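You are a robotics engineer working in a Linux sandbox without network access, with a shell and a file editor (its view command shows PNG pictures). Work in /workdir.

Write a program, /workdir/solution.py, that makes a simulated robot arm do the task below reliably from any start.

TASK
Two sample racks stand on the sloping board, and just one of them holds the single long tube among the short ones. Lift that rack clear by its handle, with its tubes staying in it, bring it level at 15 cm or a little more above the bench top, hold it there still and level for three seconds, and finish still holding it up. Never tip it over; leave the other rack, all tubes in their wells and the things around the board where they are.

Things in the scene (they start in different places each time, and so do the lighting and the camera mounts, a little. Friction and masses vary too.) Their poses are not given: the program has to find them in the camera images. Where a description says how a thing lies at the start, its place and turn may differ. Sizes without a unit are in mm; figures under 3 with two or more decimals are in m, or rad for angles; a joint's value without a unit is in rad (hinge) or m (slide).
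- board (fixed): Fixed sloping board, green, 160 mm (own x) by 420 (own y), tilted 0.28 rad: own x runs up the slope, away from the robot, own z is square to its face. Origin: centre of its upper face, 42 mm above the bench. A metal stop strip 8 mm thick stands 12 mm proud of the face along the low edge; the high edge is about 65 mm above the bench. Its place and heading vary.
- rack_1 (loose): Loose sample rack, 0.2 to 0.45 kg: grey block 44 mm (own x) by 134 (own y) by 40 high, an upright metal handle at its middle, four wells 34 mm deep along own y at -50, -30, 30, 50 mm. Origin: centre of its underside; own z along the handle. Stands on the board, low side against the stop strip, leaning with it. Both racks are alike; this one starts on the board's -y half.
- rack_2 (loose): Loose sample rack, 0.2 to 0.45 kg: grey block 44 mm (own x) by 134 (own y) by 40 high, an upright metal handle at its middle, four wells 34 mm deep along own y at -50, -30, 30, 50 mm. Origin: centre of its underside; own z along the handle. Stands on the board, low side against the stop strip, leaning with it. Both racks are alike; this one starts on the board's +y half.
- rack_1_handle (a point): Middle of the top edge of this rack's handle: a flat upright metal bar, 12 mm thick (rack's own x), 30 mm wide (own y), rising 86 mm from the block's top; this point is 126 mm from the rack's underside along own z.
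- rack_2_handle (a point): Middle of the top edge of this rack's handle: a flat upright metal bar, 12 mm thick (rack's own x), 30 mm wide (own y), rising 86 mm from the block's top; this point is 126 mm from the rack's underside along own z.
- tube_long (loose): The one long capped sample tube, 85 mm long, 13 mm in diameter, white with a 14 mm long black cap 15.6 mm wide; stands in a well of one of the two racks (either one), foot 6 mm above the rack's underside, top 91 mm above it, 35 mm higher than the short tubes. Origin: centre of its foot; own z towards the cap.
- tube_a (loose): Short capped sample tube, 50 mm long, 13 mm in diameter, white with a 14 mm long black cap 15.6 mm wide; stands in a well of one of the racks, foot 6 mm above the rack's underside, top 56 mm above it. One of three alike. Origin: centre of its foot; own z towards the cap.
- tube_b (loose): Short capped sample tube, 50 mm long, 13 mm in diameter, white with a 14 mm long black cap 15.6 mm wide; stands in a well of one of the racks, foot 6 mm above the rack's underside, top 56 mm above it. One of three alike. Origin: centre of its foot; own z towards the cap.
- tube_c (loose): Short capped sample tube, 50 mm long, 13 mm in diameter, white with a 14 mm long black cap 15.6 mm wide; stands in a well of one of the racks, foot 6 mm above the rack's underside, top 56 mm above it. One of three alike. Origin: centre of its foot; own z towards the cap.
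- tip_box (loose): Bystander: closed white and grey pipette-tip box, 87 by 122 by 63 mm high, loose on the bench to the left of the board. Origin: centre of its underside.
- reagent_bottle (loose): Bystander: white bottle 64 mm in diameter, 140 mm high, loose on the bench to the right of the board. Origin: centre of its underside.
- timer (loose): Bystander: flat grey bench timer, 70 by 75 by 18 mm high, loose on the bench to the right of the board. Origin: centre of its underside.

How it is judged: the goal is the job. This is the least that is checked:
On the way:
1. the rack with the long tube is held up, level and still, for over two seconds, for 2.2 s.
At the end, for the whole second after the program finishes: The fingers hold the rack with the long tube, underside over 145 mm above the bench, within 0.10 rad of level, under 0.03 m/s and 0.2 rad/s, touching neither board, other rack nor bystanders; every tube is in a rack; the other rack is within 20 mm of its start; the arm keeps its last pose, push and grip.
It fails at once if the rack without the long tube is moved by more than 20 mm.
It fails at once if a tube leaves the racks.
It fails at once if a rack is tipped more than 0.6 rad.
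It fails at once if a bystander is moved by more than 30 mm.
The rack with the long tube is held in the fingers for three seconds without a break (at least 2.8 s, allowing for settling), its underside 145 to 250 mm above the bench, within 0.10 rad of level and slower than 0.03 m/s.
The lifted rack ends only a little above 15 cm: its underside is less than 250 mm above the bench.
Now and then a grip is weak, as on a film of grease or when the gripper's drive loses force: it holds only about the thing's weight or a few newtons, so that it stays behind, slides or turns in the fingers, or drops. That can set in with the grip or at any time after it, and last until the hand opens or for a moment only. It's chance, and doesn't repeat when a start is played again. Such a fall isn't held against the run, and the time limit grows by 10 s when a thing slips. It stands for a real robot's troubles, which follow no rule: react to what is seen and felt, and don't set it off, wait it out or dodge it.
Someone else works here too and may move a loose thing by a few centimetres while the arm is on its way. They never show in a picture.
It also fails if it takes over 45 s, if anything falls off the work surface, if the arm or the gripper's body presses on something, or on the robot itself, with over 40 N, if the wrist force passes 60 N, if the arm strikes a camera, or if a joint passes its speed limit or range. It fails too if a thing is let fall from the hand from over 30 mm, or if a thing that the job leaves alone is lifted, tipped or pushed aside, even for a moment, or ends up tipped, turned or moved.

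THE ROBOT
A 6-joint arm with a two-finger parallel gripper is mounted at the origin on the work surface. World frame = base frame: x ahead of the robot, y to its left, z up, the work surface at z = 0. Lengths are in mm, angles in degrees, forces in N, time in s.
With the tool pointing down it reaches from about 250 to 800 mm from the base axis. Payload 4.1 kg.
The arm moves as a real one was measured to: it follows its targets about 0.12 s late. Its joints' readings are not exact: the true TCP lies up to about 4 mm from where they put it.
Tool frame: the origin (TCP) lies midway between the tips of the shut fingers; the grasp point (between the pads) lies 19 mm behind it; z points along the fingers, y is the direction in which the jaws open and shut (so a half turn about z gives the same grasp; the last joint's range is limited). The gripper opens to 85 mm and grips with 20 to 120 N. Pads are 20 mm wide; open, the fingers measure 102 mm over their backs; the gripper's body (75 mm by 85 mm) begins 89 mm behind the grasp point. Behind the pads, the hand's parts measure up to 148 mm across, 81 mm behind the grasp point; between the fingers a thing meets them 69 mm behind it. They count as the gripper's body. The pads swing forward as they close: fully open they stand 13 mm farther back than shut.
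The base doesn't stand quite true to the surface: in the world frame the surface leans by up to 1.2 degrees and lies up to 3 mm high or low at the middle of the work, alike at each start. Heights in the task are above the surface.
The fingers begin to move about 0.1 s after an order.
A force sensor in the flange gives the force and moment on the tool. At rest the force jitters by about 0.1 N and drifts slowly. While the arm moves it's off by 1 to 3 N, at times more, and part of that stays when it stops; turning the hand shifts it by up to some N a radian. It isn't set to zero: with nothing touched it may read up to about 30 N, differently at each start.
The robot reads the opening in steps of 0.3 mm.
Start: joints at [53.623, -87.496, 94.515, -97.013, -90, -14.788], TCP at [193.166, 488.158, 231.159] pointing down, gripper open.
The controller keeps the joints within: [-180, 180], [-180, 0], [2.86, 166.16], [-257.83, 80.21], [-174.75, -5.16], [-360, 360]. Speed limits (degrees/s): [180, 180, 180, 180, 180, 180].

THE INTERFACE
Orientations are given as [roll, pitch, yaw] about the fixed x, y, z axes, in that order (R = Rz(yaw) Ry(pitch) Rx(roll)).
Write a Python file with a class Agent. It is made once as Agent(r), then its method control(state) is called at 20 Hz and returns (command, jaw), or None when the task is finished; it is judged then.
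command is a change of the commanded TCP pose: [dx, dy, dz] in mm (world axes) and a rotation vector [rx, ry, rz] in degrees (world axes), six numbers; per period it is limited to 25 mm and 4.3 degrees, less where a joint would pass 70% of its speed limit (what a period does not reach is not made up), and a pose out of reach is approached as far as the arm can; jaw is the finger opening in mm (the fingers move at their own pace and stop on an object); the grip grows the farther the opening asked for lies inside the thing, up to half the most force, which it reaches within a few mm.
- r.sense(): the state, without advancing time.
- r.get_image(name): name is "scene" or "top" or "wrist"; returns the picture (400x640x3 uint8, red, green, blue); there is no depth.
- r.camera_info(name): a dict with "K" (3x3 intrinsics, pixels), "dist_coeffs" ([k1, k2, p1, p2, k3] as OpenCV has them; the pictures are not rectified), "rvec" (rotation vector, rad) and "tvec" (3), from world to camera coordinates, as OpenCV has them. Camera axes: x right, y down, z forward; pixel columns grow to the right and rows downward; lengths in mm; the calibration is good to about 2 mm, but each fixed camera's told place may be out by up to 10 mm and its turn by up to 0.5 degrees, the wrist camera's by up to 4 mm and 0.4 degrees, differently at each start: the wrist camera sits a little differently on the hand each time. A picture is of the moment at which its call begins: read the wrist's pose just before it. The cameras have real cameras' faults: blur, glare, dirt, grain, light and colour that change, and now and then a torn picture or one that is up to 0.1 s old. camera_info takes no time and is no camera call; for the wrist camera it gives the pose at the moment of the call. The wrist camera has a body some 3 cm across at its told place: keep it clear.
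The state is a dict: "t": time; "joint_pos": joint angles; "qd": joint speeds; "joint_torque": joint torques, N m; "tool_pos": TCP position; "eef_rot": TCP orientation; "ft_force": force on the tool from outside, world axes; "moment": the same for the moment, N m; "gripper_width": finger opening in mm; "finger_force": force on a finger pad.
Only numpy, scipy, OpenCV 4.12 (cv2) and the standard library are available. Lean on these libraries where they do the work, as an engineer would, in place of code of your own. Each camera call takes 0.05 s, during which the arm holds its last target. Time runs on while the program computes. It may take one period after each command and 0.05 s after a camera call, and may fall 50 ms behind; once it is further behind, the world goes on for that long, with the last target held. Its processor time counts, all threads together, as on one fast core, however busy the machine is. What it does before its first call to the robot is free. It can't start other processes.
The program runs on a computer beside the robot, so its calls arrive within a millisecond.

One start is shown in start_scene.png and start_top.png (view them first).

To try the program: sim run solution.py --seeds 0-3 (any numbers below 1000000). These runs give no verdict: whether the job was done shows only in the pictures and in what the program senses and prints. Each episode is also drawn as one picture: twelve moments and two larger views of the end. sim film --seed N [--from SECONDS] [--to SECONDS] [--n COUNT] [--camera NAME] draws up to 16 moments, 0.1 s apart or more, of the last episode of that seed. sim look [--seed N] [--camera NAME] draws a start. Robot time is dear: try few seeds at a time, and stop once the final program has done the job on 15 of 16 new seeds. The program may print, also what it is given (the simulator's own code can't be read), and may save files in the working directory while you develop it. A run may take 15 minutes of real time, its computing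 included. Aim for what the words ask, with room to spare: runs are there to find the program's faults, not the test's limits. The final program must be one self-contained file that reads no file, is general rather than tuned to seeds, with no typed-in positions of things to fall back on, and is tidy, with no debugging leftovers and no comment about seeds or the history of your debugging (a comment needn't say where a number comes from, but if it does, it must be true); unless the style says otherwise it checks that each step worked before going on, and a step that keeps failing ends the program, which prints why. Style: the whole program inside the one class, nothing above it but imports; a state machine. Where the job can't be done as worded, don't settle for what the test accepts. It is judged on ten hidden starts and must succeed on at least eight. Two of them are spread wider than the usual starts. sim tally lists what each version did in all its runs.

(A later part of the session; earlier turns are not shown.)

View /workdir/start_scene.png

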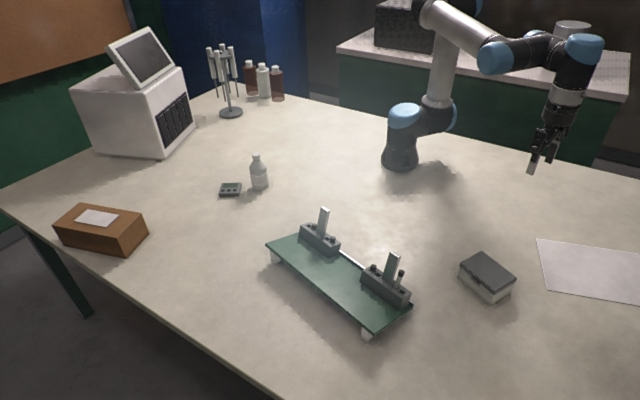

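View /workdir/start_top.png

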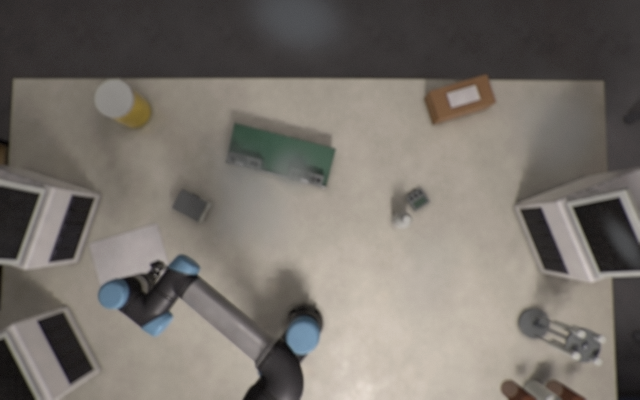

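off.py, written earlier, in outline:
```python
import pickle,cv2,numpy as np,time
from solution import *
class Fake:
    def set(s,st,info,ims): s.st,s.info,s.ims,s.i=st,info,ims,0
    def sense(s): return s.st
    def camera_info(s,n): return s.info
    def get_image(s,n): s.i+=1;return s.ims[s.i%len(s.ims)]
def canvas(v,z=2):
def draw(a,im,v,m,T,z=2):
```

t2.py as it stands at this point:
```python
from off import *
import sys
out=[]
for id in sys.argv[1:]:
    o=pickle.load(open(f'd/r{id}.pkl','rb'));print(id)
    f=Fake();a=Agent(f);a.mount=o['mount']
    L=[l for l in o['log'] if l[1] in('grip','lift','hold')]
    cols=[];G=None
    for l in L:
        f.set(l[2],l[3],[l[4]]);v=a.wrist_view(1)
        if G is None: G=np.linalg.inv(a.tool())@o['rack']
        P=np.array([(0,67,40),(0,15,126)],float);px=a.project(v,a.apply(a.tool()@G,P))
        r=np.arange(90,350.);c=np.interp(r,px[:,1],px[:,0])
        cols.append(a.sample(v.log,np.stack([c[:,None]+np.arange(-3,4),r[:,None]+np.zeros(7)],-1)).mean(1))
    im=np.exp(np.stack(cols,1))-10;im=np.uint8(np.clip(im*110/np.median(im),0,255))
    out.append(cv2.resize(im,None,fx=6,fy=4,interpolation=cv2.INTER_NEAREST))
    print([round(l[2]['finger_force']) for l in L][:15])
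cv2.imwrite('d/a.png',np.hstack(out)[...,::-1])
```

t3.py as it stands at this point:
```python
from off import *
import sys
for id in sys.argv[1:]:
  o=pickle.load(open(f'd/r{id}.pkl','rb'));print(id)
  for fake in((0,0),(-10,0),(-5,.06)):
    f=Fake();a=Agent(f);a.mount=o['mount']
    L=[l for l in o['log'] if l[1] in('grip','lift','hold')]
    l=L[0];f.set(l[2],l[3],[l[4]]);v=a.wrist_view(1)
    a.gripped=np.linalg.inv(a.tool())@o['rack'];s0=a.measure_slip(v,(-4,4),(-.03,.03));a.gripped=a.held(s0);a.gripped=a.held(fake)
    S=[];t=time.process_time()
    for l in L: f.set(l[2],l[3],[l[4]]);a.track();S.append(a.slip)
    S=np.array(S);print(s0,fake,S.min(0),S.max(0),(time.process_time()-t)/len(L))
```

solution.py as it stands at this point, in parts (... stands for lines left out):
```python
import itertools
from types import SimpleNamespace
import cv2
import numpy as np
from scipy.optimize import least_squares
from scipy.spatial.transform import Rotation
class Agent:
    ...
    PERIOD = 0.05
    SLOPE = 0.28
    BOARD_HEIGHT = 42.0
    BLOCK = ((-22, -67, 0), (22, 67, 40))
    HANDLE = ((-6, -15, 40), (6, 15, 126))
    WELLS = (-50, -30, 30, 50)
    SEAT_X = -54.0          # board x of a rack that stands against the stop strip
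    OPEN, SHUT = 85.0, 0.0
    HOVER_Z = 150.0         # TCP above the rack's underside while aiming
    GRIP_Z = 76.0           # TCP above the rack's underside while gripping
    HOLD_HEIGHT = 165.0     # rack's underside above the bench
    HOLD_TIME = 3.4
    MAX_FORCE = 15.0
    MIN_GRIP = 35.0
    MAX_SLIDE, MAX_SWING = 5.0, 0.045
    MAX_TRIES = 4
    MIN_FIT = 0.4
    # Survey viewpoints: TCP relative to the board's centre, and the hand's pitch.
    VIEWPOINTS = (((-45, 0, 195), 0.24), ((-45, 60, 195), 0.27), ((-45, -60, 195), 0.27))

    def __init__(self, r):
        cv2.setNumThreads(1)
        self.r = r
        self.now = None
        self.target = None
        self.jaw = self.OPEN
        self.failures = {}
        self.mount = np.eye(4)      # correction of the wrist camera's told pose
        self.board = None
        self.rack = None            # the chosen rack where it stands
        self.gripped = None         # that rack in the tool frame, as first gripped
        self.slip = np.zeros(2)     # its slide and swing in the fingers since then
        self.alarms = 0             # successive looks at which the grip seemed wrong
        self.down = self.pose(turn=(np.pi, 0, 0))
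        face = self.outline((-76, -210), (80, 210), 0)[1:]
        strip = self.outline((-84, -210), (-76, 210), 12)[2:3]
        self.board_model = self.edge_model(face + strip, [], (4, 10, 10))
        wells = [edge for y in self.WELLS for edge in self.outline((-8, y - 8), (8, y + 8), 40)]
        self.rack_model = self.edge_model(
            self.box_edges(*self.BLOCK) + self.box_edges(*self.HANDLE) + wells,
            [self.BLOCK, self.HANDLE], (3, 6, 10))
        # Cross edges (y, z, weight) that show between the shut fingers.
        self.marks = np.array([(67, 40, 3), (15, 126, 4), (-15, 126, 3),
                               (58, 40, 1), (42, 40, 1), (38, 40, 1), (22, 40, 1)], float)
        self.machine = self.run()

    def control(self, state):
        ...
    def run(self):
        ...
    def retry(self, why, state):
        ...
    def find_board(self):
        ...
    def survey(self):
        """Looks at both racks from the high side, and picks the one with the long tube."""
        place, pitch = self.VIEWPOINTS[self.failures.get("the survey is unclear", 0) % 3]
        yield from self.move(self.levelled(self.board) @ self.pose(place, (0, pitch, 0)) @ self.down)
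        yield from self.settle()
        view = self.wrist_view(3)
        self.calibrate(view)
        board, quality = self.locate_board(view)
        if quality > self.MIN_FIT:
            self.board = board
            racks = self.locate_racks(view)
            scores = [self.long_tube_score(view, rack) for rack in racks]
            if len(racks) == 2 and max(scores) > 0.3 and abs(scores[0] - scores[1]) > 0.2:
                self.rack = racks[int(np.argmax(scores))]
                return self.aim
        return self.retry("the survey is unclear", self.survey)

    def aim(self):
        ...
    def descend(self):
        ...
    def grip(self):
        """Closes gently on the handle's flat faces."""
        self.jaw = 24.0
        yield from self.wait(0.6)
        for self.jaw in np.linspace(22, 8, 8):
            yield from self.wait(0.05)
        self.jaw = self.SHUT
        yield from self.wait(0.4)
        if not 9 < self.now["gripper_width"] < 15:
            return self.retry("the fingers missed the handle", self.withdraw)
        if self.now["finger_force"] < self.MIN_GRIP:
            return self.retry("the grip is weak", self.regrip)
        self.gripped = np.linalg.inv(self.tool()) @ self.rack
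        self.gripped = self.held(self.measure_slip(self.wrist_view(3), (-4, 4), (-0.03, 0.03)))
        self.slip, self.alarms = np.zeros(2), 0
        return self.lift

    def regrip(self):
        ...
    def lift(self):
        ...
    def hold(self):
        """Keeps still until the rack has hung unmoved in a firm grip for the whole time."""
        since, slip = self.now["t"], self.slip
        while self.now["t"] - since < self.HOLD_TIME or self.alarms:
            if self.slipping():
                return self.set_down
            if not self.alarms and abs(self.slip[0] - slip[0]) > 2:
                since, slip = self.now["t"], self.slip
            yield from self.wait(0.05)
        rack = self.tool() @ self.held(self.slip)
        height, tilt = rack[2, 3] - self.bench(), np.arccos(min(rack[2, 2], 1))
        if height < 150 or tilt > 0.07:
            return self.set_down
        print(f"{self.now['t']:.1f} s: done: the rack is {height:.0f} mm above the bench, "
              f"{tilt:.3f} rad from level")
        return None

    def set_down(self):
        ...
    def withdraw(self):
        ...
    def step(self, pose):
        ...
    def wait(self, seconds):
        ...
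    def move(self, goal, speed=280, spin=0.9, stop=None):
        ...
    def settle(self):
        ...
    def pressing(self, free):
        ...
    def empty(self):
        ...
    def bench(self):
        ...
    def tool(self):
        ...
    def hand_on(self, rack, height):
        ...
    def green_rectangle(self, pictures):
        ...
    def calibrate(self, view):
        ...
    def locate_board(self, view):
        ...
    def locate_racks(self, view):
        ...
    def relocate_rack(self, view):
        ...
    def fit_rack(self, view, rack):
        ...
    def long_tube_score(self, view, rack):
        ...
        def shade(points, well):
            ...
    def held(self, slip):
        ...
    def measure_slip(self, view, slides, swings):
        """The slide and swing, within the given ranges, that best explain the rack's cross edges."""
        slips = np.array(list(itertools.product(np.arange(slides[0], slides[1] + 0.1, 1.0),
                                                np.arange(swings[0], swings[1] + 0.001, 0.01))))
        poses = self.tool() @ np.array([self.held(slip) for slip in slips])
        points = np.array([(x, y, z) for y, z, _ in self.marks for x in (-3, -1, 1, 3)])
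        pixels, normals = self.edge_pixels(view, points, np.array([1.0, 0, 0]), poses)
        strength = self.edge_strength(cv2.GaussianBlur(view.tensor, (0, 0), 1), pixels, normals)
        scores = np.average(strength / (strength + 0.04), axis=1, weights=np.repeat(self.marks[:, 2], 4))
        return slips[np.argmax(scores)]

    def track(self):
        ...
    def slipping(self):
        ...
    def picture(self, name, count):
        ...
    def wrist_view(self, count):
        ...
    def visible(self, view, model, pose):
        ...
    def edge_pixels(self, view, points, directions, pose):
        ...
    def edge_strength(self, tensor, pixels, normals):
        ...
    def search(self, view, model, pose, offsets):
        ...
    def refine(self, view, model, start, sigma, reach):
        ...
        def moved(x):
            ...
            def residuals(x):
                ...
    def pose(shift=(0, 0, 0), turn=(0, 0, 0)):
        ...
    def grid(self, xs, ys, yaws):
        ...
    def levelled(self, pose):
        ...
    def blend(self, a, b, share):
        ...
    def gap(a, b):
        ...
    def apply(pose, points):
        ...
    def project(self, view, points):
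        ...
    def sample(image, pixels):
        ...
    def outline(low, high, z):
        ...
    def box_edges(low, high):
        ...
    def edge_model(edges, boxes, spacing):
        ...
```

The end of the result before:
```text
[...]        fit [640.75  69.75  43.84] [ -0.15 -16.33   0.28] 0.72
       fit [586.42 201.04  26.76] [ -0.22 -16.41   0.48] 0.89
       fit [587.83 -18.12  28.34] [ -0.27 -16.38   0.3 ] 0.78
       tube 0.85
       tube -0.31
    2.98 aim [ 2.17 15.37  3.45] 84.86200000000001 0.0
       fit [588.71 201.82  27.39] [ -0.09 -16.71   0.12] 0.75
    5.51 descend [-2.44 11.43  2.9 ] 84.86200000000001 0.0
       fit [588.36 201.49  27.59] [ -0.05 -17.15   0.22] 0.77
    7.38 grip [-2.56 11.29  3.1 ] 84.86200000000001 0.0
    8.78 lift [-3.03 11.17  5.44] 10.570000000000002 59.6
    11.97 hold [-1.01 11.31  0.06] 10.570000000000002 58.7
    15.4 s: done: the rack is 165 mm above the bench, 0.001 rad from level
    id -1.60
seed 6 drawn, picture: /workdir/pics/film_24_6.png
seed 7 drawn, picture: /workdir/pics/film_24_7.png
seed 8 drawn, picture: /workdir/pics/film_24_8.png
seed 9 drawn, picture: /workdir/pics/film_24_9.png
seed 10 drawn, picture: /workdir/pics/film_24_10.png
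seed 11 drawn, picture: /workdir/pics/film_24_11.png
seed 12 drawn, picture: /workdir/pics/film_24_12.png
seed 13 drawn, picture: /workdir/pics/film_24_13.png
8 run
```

```bash
cd /workdir; cat > sv.py <<'E'
from off import *
import sys
out=[]
for id in sys.argv[1:]:
    o=pickle.load(open(f'd/r{id}.pkl','rb'));f=Fake();a=Agent(f)
    P=[]
    for n in('top','scene'):
        L=[l for l in o['log'] if l[0]==n];f.set(None,L[0][3],[l[4] for l in L]);P.append(a.picture(n,3))
    a.board,s=a.green_rectangle(P)
    L=[l for l in o['log'] if l[1]=='survey'][:3];f.set(L[0][2],L[0][3],[l[4] for l in L])
    t=time.process_time()
    v=a.wrist_view(3);a.calibrate(v);a.board,q=a.locate_board(v);R=a.locate_racks(v);im=canvas(v,1.25)
    draw(a,im,v,a.board_model,a.board,1.25);sc=[a.long_tube_score(v,r) for r in R]
    print(id,round(s,2),round(q,2),a.mount[:3,3],np.array(sc),np.array([(np.linalg.inv(a.board)@r)[:3,3] for r in R]).ravel(),round(time.process_time()-t,2))
    p=a.project(v,a.apply(R[np.argmax(sc)],np.array([[0,0,140.]])))[0]*1.25;cv2.circle(im,tuple(np.int32(p)),8,(255,0,0),-1)
    out.append(im[:380])
while len(out)%3: out.append(out[0]*0)
cv2.imwrite('d/a.png',np.vstack([np.hstack(out[i:i+3]) for i in range(0,len(out),3)])[...,::-1])
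E
python3 t2.py -2.72 1.55 -4.30 2.52; cp d/a.png d/b.png;  python3 sv.py 2.62 -2.72 1.55 -0.18 -2.80 1.96 -4.30 2.52 -1.60
```

View /workdir/d/a.png

View /workdir/d/b.png

```text
-2.72
[59, 59, 59, 59, 59, 59, 59, 59, 59, 59, 59, 59, 59, 59, 59]
1.55
[60, 60, 60, 60, 60, 59, 59, 59, 59, 59, 59, 59, 59, 59, 59]
-4.30
[59, 59, 59, 59, 59, 58, 58, 58, 58, 58, 58, 58, 58, 58, 58]
2.52
[60, 60, 60, 60, 59, 59, 59, 59, 59, 59, 59, 59, 59, 59, 59]
2.62 0.65 0.45 [ 0.36  0.48 -2.45] [ 1.   -0.44] [ -55.77  123.22    0.01  -57.06 -112.57    0.67] 0.38
-2.72 0.76 0.67 [ 1.56  1.27 -2.93] [ 0.63 -0.17] [ -54.4  -103.45    0.05  -55.49  119.9    -0.5 ] 0.38
1.55 0.68 0.69 [-0.7   0.54 -1.58] [-0.26  1.16] [-57.1  125.37  -0.   -56.24 -92.51   0.29] 0.36
-0.18 0.71 0.71 [-1.02  1.64 -1.27] [ 0.58 -0.17] [ -55.12 -113.66    2.41  -55.35   92.54    0.17] 0.33
-2.80 0.72 0.81 [ 2.05  0.63 -1.67] [ 0.7  -0.26] [-55.69  87.68   0.05 -55.58 -87.87   1.1 ] 0.35
1.96 0.73 0.67 [-2.19  2.22  0.96] [-0.13  0.88] [ -53.25  106.61    0.34  -53.4  -128.83    0.15] 0.37
-4.30 0.6 0.45 [1.51 3.1  0.7 ] [-0.27  0.92] [-53.73 -87.47   2.09 -55.09 133.88  -0.56] 0.26
2.52 0.74 0.76 [-0.11 -0.18 -3.12] [-0.29  0.92] [ -55.84  128.93    0.41  -55.83 -125.72   -1.3 ] 0.26
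-1.60 0.7 0.72 [ 2.42  0.81 -2.15] [ 0.85 -0.31] [-56.33 131.55  -0.94 -55.55 -87.61  -0.11] 0.27
```

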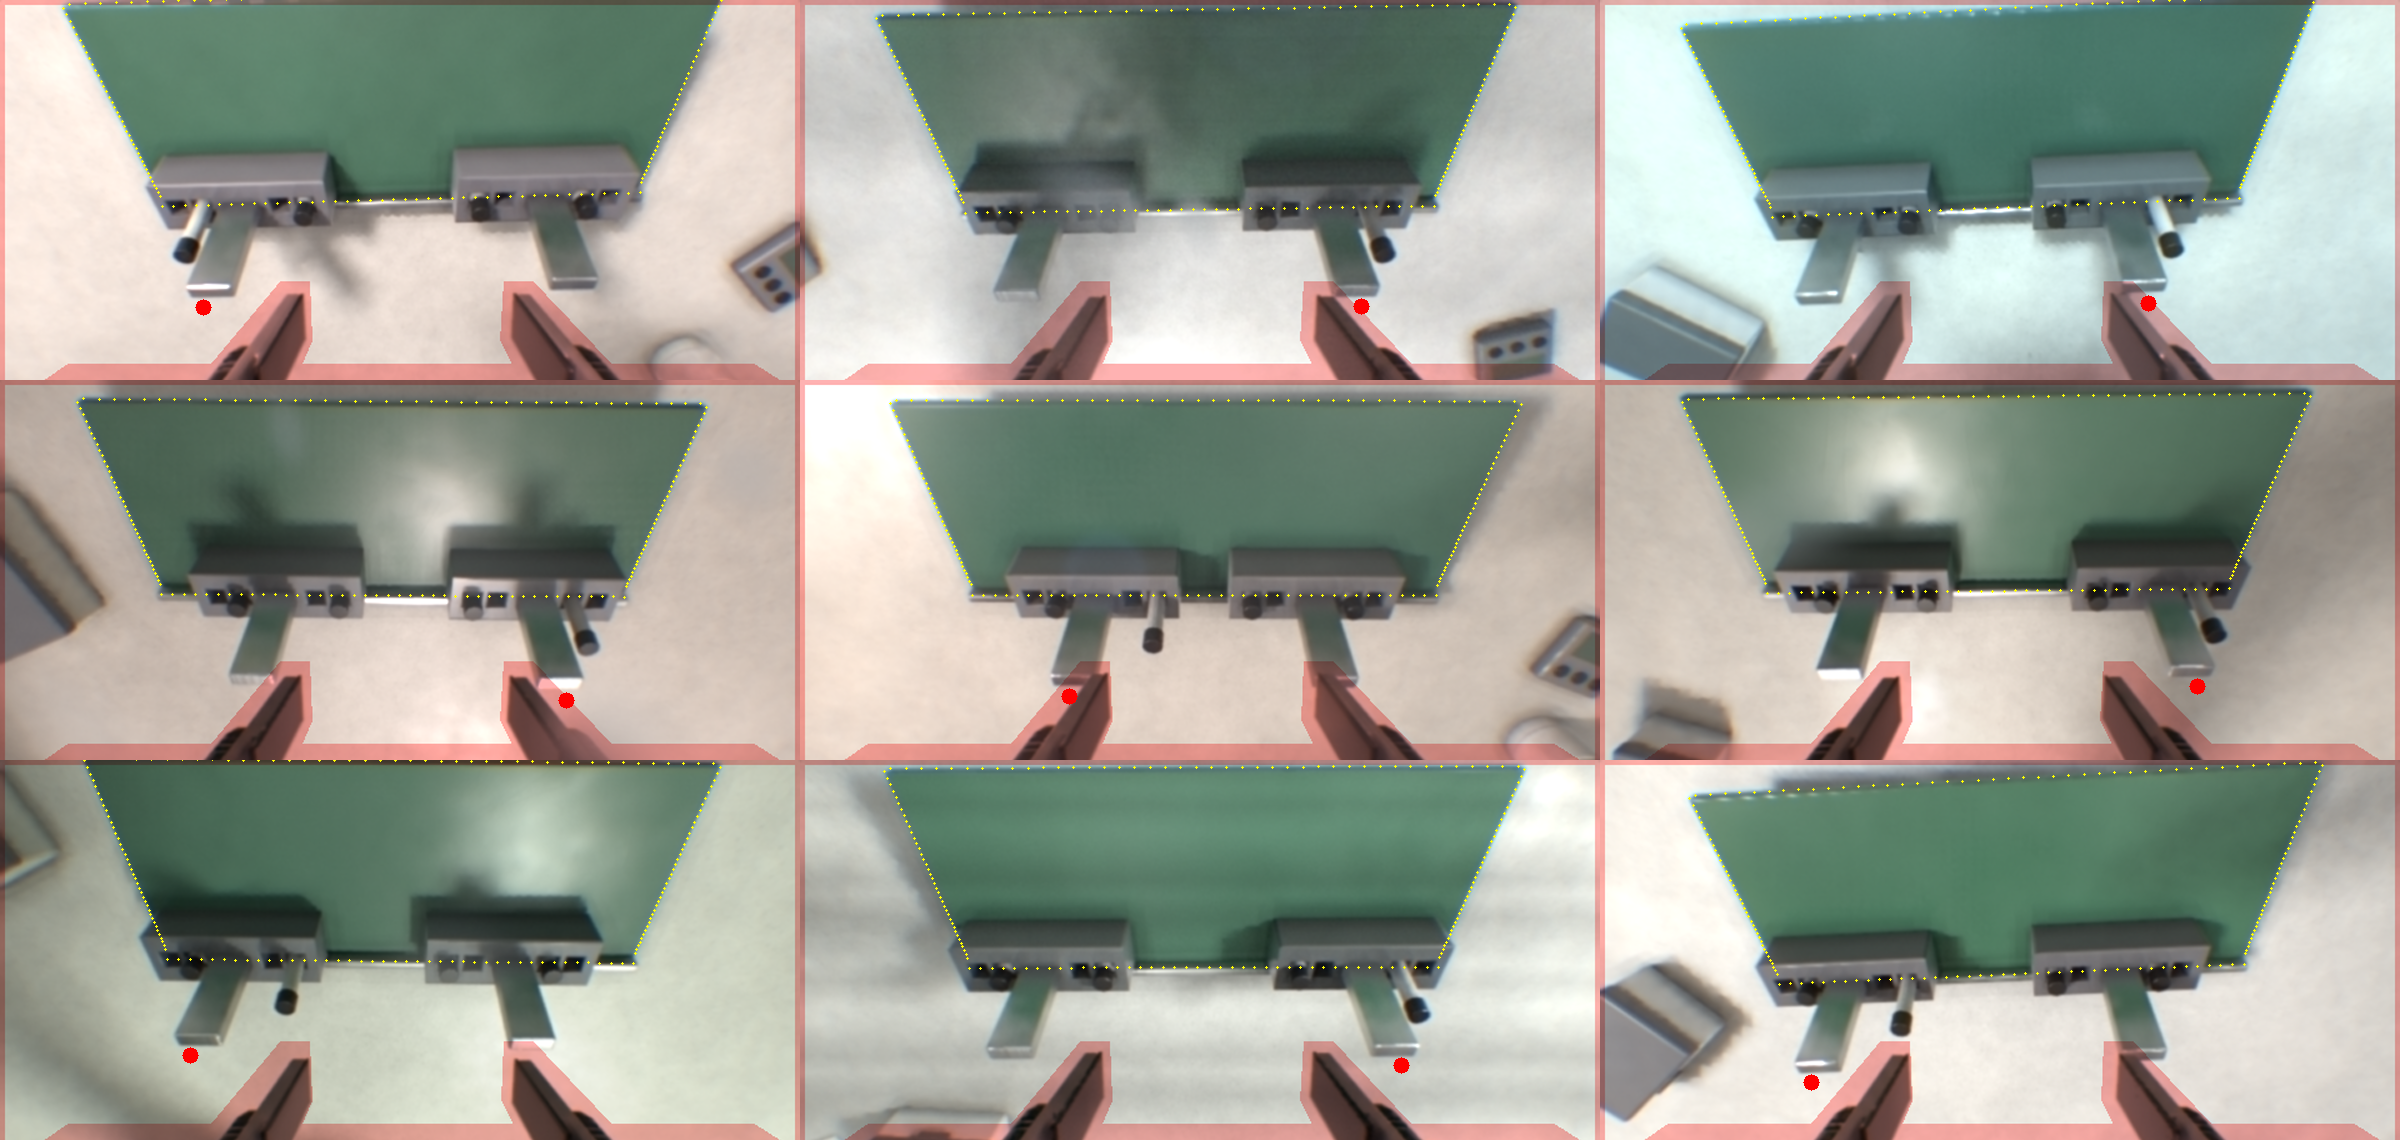

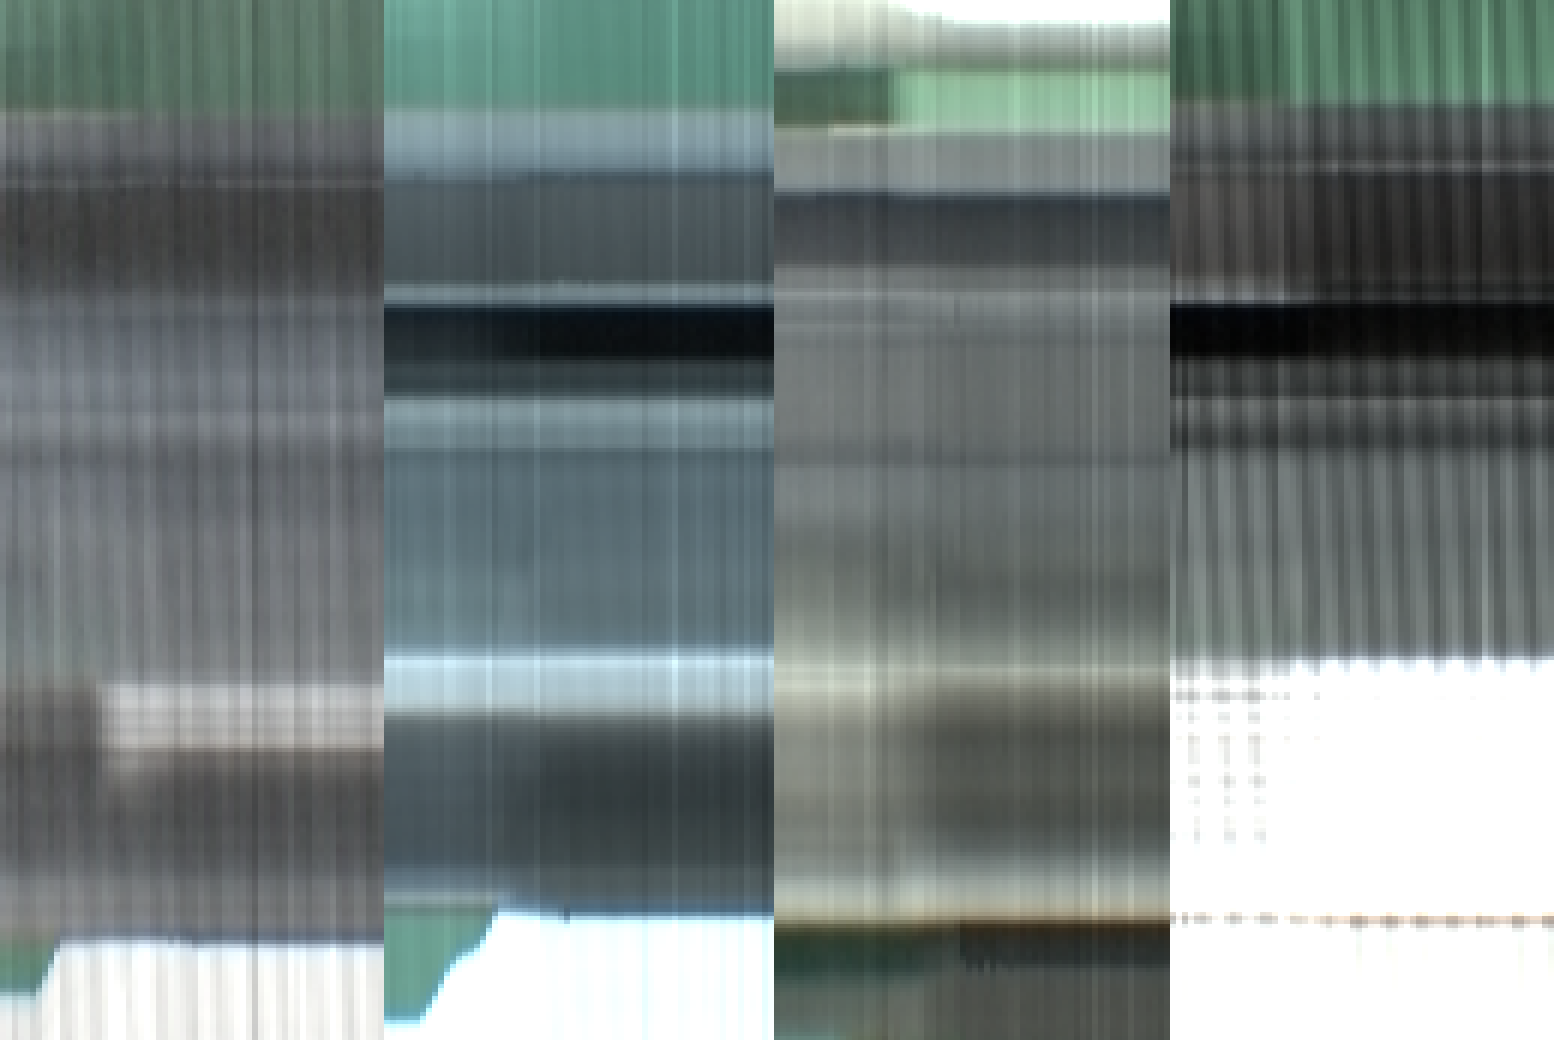

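```bash
cd /workdir; python3 - <<'E'
s=open('solution.py').read()
def rep(a,b):
    global s
    assert s.count(a)==1,a
    s=s.replace(a,b)
def between(a,b,new):
    global s
    i=s.index(a);j=s.index(b,i);s=s[:i]+new+s[j:]
rep("(((-45, 0, 195), 0.24), ((-45, 60, 195), 0.27), ((-45, -60, 195), 0.27))","(((-40, 0, 210), 0.22), ((-40, 60, 210), 0.25), ((-40, -60, 210), 0.25))")
rep('''        self.alarms = 0 ''','''        self.pattern = None         # how its top looked when gripped
        self.alarms = 0 ''')
rep('''        self.gripped = self.held(self.measure_slip(self.wrist_view(3), (-4, 4), (-0.03, 0.03)))
''','''        view = self.wrist_view(3)
        self.pattern = None
        self.gripped = self.held(self.measure_slip(view, (-3, 3), (-0.02, 0.02)))
        self.pattern = self.top_pattern(view, (self.tool() @ self.gripped)[None])[0]
''')
rep('''that best explain the rack's cross edges."""''','''that best explain the picture."""''')
rep('''        return slips[np.argmax(scores)]
''','''        if self.pattern is not None:
            scores += self.top_pattern(view, poses) @ self.pattern
        return slips[np.argmax(scores)]

    def top_pattern(self, view, poses):
        """Normalised shades of the block's top on the camera's side, one row for each pose."""
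        points = np.array([(x, y, 40) for x in (-12, -5, 0, 5, 12) for y in np.arange(24, 64, 1.5)])
        shades = self.sample(view.log, self.project(view, self.apply(poses, points))).mean(axis=2)
        shades -= shades.mean(axis=1, keepdims=True)
        return shades / (np.linalg.norm(shades, axis=1, keepdims=True) + 1e-6)
''')
rep("abs(self.slip[0] - slip[0]) > 2:","abs(self.slip[0] - slip[0]) > 2.5:")
open('solution.py','w').write(s)
t=open('t3.py').read()
t=t.replace("a.gripped=a.held(s0);","a.gripped=a.held(s0);a.pattern=a.top_pattern(v,(a.tool()@a.gripped)[None])[0];").replace("(-4,4),(-.03,.03)","(-3,3),(-.02,.02)").replace(",(-10,0),",",")
open('t3.py','w').write(t)
E
python3 t3.py 2.97 0.73 -0.22 2.62 -2.72 1.55 -0.18 -2.80 1.96 -4.30 2.52 -1.60
cat > fault.py <<'E'

Hooked=Agent
class Agent(Hooked):
    # test only: loosens the jaws once
    T0=None;done=False
    def control(s,st):
        out=Hooked.control(s,st)
        if out is None: return None
        if s.name==STAGE and s.T0 is None: s.T0=st['t']+DELAY
        if s.T0 and s.T0<st['t']<s.T0+DUR and out[1]==0: return out[0],JAW
        return out
E
(cat solution.py hook.py fault.py; echo "STAGE,DELAY,DUR,JAW='hold',.5,1.5,11.9") > f1.py; sim run f1.py --seeds 20-21 | cut -c1-150
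```

```text
2.97
[1. 0.] (0, 0) [ 0. -0.] [1.   0.01] 0.029655872661764705
[1. 0.] (-5, 0.06) [ 5.   -0.06] [ 6.   -0.05] 0.03046396127941177
0.73
[0. 0.] (0, 0) [-1. -0.] [ 1. -0.] 0.03551566208695652
[0. 0.] (-5, 0.06) [ 5.   -0.06] [ 6.   -0.05] 0.03158123856521738
-0.22
[0.   0.01] (0, 0) [ 0. -0.] [ 3. -0.] 0.026088288681159418
[0.   0.01] (-5, 0.06) [ 6.   -0.06] [ 9.   -0.05] 0.028769620942028975
2.62
[2.   0.01] (0, 0) [-2. -0.] [ 0. -0.] 0.024090658436619734
[2.   0.01] (-5, 0.06) [ 5.   -0.06] [ 6.   -0.05] 0.028022804422535186
-2.72
[-3.    0.02] (0, 0) [-3.   -0.01] [2.   0.03] 0.025492763531249962
[-3.    0.02] (-5, 0.06) [-1.   -0.06] [ 7.   -0.03] 0.02807211409374999
1.55
[0. 0.] (0, 0) [-2. -0.] [ 1. -0.] 0.029294566846153895
[0. 0.] (-5, 0.06) [ 4.   -0.06] [ 7.   -0.06] 0.026916128030769215
-0.18
[ 1.   -0.01] (0, 0) [-3. -0.] [0.   0.01] 0.02243056030769232
[ 1.   -0.01] (-5, 0.06) [ 3.   -0.05] [ 6.   -0.05] 0.02583509456923073
-2.80
[1.   0.01] (0, 0) [ 0. -0.] [ 0. -0.] 0.024190211615384635
[1.   0.01] (-5, 0.06) [ 5.   -0.06] [ 6.   -0.06] 0.030189221907692326
1.96
[0.   0.01] (0, 0) [-1. -0.] [ 0. -0.] 0.023480487984848468
[0.   0.01] (-5, 0.06) [ 5.   -0.06] [ 6.   -0.06] 0.028577225727272698
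-4.30
[3. 0.] (0, 0) [-1.   -0.01] [1.   0.01] 0.026590847893939375
[3. 0.] (-5, 0.06) [ 5.   -0.06] [ 7.   -0.05] 0.029173962196969706
2.52
[-2.  0.] (0, 0) [ 0. -0.] [ 2. -0.] 0.02398610050000005
[-2.  0.] (-5, 0.06) [ 6.   -0.06] [ 8.   -0.05] 0.027564008781250093
-1.60
[0.   0.01] (0, 0) [ 0. -0.] [ 0. -0.] 0.025245845138461547
[0.   0.01] (-5, 0.06) [ 6.   -0.06] [ 6.   -0.05] 0.029730143538461543
seed 20: stopped at 26.32 s: the program stopped with an error, or used up its computing time (26.32 s, 0.62 s of it while the program computed)
  peaks (forces smoothed over 0.04 s; joint_speed as a share of its limit): {'wrist_N': 6.65, 'joint_speed': 0.4}
  printed:
    Traceback (most recent call last):
      File "/workdir/f1.py", line 608, in control
        out=Hooked.control(s,st)
      File "/workdir/f1.py", line 69, in control
        return next(self.machine, None)
      File "/workdir/f1.py", line 588, in run
        s.dump()
        ~~~~~~^^
      File "/workdir/f1.py", line 592, in dump
        pickle.dump(dict(log=s.log,tr=s.tr,board=s.board,rack=s.rack,mount=s.mount),open(f'/workdir/d/r{s.id}.pkl','wb'))
        ~~~~~~~~~~~^^^^^^^^^^^^^^^^^^^^^^^^^^^^^^^^^^^^^^^^^^^^^^^^^^^^^^^^^^^^^^^^^^^^^^^^^^^^^^^^^^^^^^^^^^^^^^^^^^^^^^
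    OSError: [Errno 27] File too large
    0.00 find_board [ 6.11 -1.42  1.06] 85.466 0.0
    0.42 survey [ 5.91 -1.44  1.02] 85.466 0.0
       fit [528.68 -81.61 254.31] [-180.     12.61    7.5 ] 1.0
       fit [561.55 -71.92  42.35] [ -0.11 -16.42   8.5 ] 0.73
       fit [ 530.49 -211.19   27.17] [ -0.2  -16.51   8.78] 0.9
       fit [491.11  38.41  26.56] [ -0.16 -16.23   8.85] 0.82
       tube -0.21
       tube 1.02
    3.17 aim [11.76 -2.42  0.5 ] 84.86200000000001 0.0
       fit [493.75  37.27  29.31] [ -0.2  -16.08   9.18] 0.71
    5.64 descend [ 3.15 -2.6   0.93] 84.86200000000001 0.0
       fit [493.69  37.5   28.32] [ -0.17 -15.94   9.35] 0.88
    7.44 grip [ 3.31 -2.53  0.32] 84.86200000000001 0.0
    8.84 lift [-0.18 -2.4   5.49] 10.570000000000002 58.9
    12.14 hold [ 3.53 -2.82 -2.04] 10.570000000000002 58.5
       12.94 slip [-1.   -0.01] [ 3.09 -2.99 -1.95] 11.8 5 244
       13.04 slip [-2.   -0.01] [ 3.23 -2.82 -1.99] 11.8 3 244
    13.04 set_down [ 3.23 -2.82 -1.99] 11.778 3.0
       14.04 slip [ 0. -0.] [ 3.07 -2.72 -3.04] 11.8 3 118
    14.7 s: the rack slipped and was set down; trying again
    id 6.11
    14.69 withdraw [ 2.92 -2.6  -2.26] 10.268 61.1
    15.77 aim [ 2.84 -3.02  1.24] 84.86200000000001 0.0
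       fit [493.83  36.21  28.95] [ -0.14 -16.05   9.14] 0.79
    16.37 descend [ 3.7  -2.45 -0.16] 84.86200000000001 0.0
       fit [493.81  36.71  28.42] [ -0.21 -15.98   9.42] 0.83
    18.22 grip [ 2.88 -2.65  0.73] 84.86200000000001 0.0
    19.62 lift [-0.12 -2.35  5.45] 10.570000000000002 58.9
    22.92 hold [ 3.9  -2.82 -2.15] 10.570000000000002 58.5
    26.3 s: done: the rack is 166 mm above the bench, 0.010 rad from level
seed 21: stopped at 26.42 s: the program stopped with an error, or used up its computing time (26.42 s, 0.68 s of it while the program computed)
  peaks (forces smoothed over 0.04 s; joint_speed as a share of its limit): {'wrist_N': 4.6, 'joint_speed': 0.43}
  printed:
    Traceback (most recent call last):
      File "/workdir/f1.py", line 608, in control
        out=Hooked.control(s,st)
      File "/workdir/f1.py", line 69, in control
        return next(self.machine, None)
      File "/workdir/f1.py", line 588, in run
        s.dump()
        ~~~~~~^^
      File "/workdir/f1.py", line 592, in dump
        pickle.dump(dict(log=s.log,tr=s.tr,board=s.board,rack=s.rack,mount=s.mount),open(f'/workdir/d/r{s.id}.pkl','wb'))
        ~~~~~~~~~~~^^^^^^^^^^^^^^^^^^^^^^^^^^^^^^^^^^^^^^^^^^^^^^^^^^^^^^^^^^^^^^^^^^^^^^^^^^^^^^^^^^^^^^^^^^^^^^^^^^^^^^
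    OSError: [Errno 27] File too large
    0.00 find_board [-3.73  3.25 -0.48] 85.466 0.0
    0.42 survey [-3.77  3.24 -0.45] 85.466 0.0
       fit [621.58  56.57 253.42] [-180.     12.61  -20.  ] 1.0
       fit [646.31  44.27  43.66] [ -0.06 -16.34 -18.78] 0.81
       fit [638.02 188.42  26.81] [ -0.2  -16.31 -18.12] 0.87
       fit [567.99 -20.49  28.07] [ -0.28 -16.54 -18.55] 0.87
       tube 0.85
       tube -0.28
    2.98 aim [-4.76  1.59 -0.62] 84.86200000000001 0.0
       fit [641.53 187.17  26.54] [ -0.02 -16.59 -18.43] 0.67
    5.60 descend [-2.81  2.97 -0.11] 84.86200000000001 0.0
       fit [640.95 187.06  27.19] [  0.05 -17.13 -18.78] 0.73
    7.43 grip [-2.89  2.92 -0.13] 84.86200000000001 0.0
    8.83 lift [-3.99  3.04  2.73] 10.570000000000002 59.6
    12.03 hold [-3.71  3.49 -3.14] 10.570000000000002 58.8
       12.83 slip [ 0. -0.] [-4.06  3.31 -3.28] 11.8 5 242
       12.93 slip [ 0. -0.] [-3.98  3.27 -3.27] 11.8 3 242
    12.93 set_down [-3.98  3.27 -3.27] 11.778 3.3
       13.93 slip [ 0. -0.] [-2.67  3.32 -3.02] 11.8 3 114
    14.7 s: the rack slipped and was set down; trying again
    id -3.73
    14.68 withdraw [-3.02  3.43 -2.52] 10.570000000000002 61.4
    15.73 aim [-0.99  4.45  2.47] 84.86200000000001 0.0
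       fit [642.21 186.68  26.32] [  0.11 -17.59 -18.91] 0.74
    16.33 descend [-2.14  3.23 -0.25] 84.86200000000001 0.0
       fit [641.52 186.7   26.84] [  0.18 -17.71 -19.03] 0.83
    18.23 grip [-3.    3.4   0.09] 84.86200000000001 0.0
    19.62 lift [-4.93  3.12  3.62] 10.570000000000002 59.5
    22.93 hold [-3.67  3.38 -3.34] 10.570000000000002 58.6
    26.4 s: done: the rack is 165 mm above the bench, 0.001 rad from level
seed 20 drawn, picture: /workdir/pics/film_26_20.png
seed 21 drawn, picture: /workdir/pics/film_26_21.png
2 run
```

```bash
cd /workdir; rm d/r6.11.pkl d/r-3.73.pkl; sed -i "s/dict(log=s.log,/dict(log=[l for i,l in enumerate(s.log) if l[1] not in('lift','hold') or i%4==0][:100],/" hook.py
mk(){ (cat solution.py hook.py fault.py; echo "STAGE,DELAY,DUR,JAW=$1") > f1.py; sim run f1.py --seeds $2 | cut -c1-150 | grep -v -e '^ *fit' -e tube; }
mk "'hold',.5,1.5,12.1" 22; mk "'hold',.5,.6,16" 23-24; mk "'lift',1.5,.6,16" 25
```

```text
seed 22: ran (22.45 s, 1.05 s of it while the program computed)
  peaks (forces smoothed over 0.04 s; joint_speed as a share of its limit): {'wrist_N': 3.73, 'joint_speed': 0.43}
  printed:
    0.00 find_board [ -2.28  -5.9  -10.41] 85.466 0.0
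    0.41 survey [ -2.23  -5.89 -10.29] 85.466 0.0
    2.91 aim [-2.9  -4.94 -9.93] 84.86200000000001 0.0
    5.41 descend [ -0.69  -6.55 -10.28] 84.86200000000001 0.0
    7.23 grip [ -0.94  -6.63 -10.56] 84.86200000000001 0.0
    8.63 lift [-1.78 -6.13 -7.23] 10.570000000000002 59.5
    11.83 hold [ -1.12  -7.26 -13.42] 10.570000000000002 58.6
       12.63 slip [ 2. -0.] [ -1.23  -6.97 -11.17] 12.1 0 243
       12.73 slip [22.    0.03] [ -1.46  -7.05 -10.68] 12.1 0 243
    12.73 set_down [ -1.46  -7.05 -10.68] 12.08 0.0
       13.63 slip [14.   -0.05] [ -1.44  -6.67 -10.31] 12.1 0 139
    14.0 s: the rack fell from the fingers; trying again
    id -2.28
    13.98 withdraw [ -0.66  -6.72 -10.1 ] 6.04 0.0
    14.93 aim [ -2.33  -6.55 -10.34] 84.86200000000001 0.0
    15.5 s: the rack is not where it was; trying again
    15.53 survey [ -0.94  -6.61 -10.73] 84.86200000000001 0.0
    18.0 s: the survey is unclear; trying again
    17.96 survey [-3.37 -4.52 -9.94] 84.86200000000001 0.0
    18.9 s: the survey is unclear; trying again
    18.88 survey [ -3.09  -5.   -10.03] 84.86200000000001 0.0
    20.0 s: the survey is unclear; trying again
    19.98 survey [ -3.15  -4.86 -10.18] 84.86200000000001 0.0
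    20.9 s: giving up: the survey is unclear
seed 22 drawn, picture: /workdir/pics/film_27_22.png
1 run
seed 23: ran (25.03 s, 1.48 s of it while the program computed)
  peaks (forces smoothed over 0.04 s; joint_speed as a share of its limit): {'wrist_N': 4.13, 'joint_speed': 0.47}
  printed:
    0.00 find_board [-7.36  4.49 -0.79] 85.466 0.0
    0.40 survey [-7.43  4.48 -0.85] 85.466 0.0
    2.90 aim [-9.86 -0.88 -1.57] 84.86200000000001 0.0
    5.51 descend [-8.6   6.59  0.43] 84.86200000000001 0.0
    7.36 grip [-8.36  6.39  0.79] 84.86200000000001 0.0
    8.8 s: the grip is weak; trying again
    8.76 regrip [-7.96  6.52  1.14] 11.778 7.0
    9.36 descend [-8.57  6.74  0.59] 84.258 0.0
    10.44 grip [-8.52  6.94  0.39] 84.86200000000001 0.0
    11.84 lift [-8.88  6.22  3.06] 10.268 59.6
    15.04 hold [-8.25  6.48 -4.68] 10.268 58.7
       15.84 slip [ 6. -0.] [-7.92  6.49 -0.79] 15.4 0 244
       15.94 slip [8.   0.03] [-8.28  6.3  -1.06] 16.0 0 244
    15.94 set_down [-8.28  6.3  -1.06] 16.006000000000004 0.0
    16.3 s: the rack fell from the fingers; trying again
    id -7.36
    16.34 withdraw [-7.03  7.33  0.01] 2.7180000000000004 0.0
    17.29 aim [-8.28  6.67 -0.15] 84.86200000000001 0.0
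    17.9 s: the rack is not where it was; trying again
    17.89 survey [-8.62  6.56  0.64] 84.86200000000001 0.0
    20.3 s: the survey is unclear; trying again
    20.33 survey [-10.19  -0.71  -2.07] 84.86200000000001 0.0
    21.2 s: the survey is unclear; trying again
    21.25 survey [-9.43 -1.03 -1.46] 84.86200000000001 0.0
    22.3 s: the survey is unclear; trying again
    22.33 survey [-9.92 -0.42 -1.86] 84.86200000000001 0.0
    23.3 s: giving up: the survey is unclear
seed 24: ran (21.99 s, 1.29 s of it while the program computed)
  peaks (forces smoothed over 0.04 s; joint_speed as a share of its limit): {'wrist_N': 3.49, 'joint_speed': 0.48}
  printed:
    0.00 find_board [-0.84 -1.37  2.51] 85.466 0.0
    0.41 survey [-0.8  -1.31  2.42] 85.466 0.0
    3.06 aim [0.84 0.91 2.33] 84.86200000000001 0.0
    5.58 descend [-1.26 -1.4   1.84] 84.86200000000001 0.0
    7.46 grip [-1.34 -1.87  1.96] 84.86200000000001 0.0
    8.86 lift [-1.25 -1.45  4.11] 10.570000000000002 59.4
    12.06 hold [-1.04 -1.82 -0.36] 10.570000000000002 58.8
       12.86 slip [ 5. -0.] [-1.1  -1.42  2.47] 15.4 0 241
       12.96 slip [18. -0.] [-1.19 -1.62  2.19] 16.0 0 241
    12.96 set_down [-1.19 -1.62  2.19] 16.006000000000004 0.0
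    13.4 s: the rack fell from the fingers; trying again
    id -0.84
    13.36 withdraw [-0.43 -1.5   1.77] 2.7180000000000004 0.0
    14.31 aim [-1.08 -1.67  2.43] 84.86200000000001 0.0
    14.9 s: the rack is not where it was; trying again
    14.91 survey [-0.8  -1.53  2.11] 84.86200000000001 0.0
    17.3 s: the survey is unclear; trying again
    17.31 survey [1.14 0.31 2.21] 84.86200000000001 0.0
    18.2 s: the survey is unclear; trying again
    18.22 survey [1.39 0.49 2.29] 84.86200000000001 0.0
    19.4 s: the survey is unclear; trying again
    19.36 survey [1.52 0.48 2.66] 84.86200000000001 0.0
    20.3 s: giving up: the survey is unclear
seed 23 drawn, picture: /workdir/pics/film_29_23.png
seed 24 drawn, picture: /workdir/pics/film_29_24.png
2 run
seed 25: stopped at 14.41 s: the force at the wrist passed 60 N (14.41 s, 0.58 s of it while the program computed)
  peaks (forces smoothed over 0.04 s; joint_speed as a share of its limit): {'wrist_N': 66.28, 'joint_speed': 0.52}
  printed:
    0.00 find_board [ 0.68 -4.56 -0.02] 85.466 0.0
    0.42 survey [ 0.71 -4.56  0.1 ] 85.466 0.0
    3.33 aim [ 0.29 -3.65  0.55] 84.86200000000001 0.0
    5.84 descend [ 0.86 -4.53  0.55] 84.86200000000001 0.0
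    7.71 grip [ 0.58 -4.2   0.37] 84.86200000000001 0.0
    9.1 s: the grip is weak; trying again
    9.11 regrip [ 1.77 -4.61  0.79] 11.778 11.1
    9.71 descend [ 0.66 -4.5   0.76] 84.258 0.0
    10.83 grip [ 0.66 -4.52  0.75] 84.86200000000001 0.0
    12.23 lift [ 0.86 -4.    2.32] 10.570000000000002 59.6
       12.38 slip [ 0. -0.] [ 1.17 -4.4   1.46] 10.9 50 103
       12.48 slip [ 0. -0.] [ 1.64 -4.87  0.45] 10.9 49 103
       12.58 slip [ 0. -0.] [ 2.16 -4.51 -2.77] 10.9 48 103
       12.68 slip [ 1. -0.] [ 1.54 -4.45 -3.16] 10.9 47 105
       12.78 slip [ 1. -0.] [ 1.67 -4.77 -3.14] 10.9 47 108
       12.88 slip [ 1. -0.] [ 1.09 -5.09 -2.56] 10.9 47 112
       12.98 slip [ 1. -0.] [ 0.93 -4.58 -3.43] 10.9 47 116
       13.08 slip [ 0.   -0.01] [ 0.35 -4.68 -2.8 ] 10.9 47 120
       13.18 slip [ 0.   -0.01] [ 0.72 -4.51 -3.02] 10.9 47 124
       13.28 slip [ 0.   -0.01] [ 1.14 -4.34 -2.58] 10.9 47 127
       13.38 slip [ 0.   -0.01] [ 0.52 -4.69 -2.98] 10.9 47 128
       13.48 slip [ 0.   -0.01] [ 0.21 -4.58 -3.28] 10.9 47 129
       13.58 slip [ 0.   -0.01] [ 0.2  -5.11 -3.49] 10.9 47 131
       13.68 slip [ 0.   -0.01] [ 0.16 -4.8  -3.07] 10.9 47 135
       13.78 slip [ 0.   -0.01] [ 0.3  -4.99 -3.07] 10.9 47 140
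       13.88 slip [ 1.   -0.01] [-0.27 -4.1  -3.59] 10.9 46 146
       13.98 slip [ 4.   -0.02] [-0.21 -5.35 -0.81] 15.4 0 153
       14.08 slip [24. -0.] [ 0.12 -4.73 -0.05] 16.0 0 161
    14.08 set_down [ 0.12 -4.73 -0.05] 16.006000000000004 0.0
seed 25 drawn, picture: /workdir/pics/film_30_25.png
1 run
```

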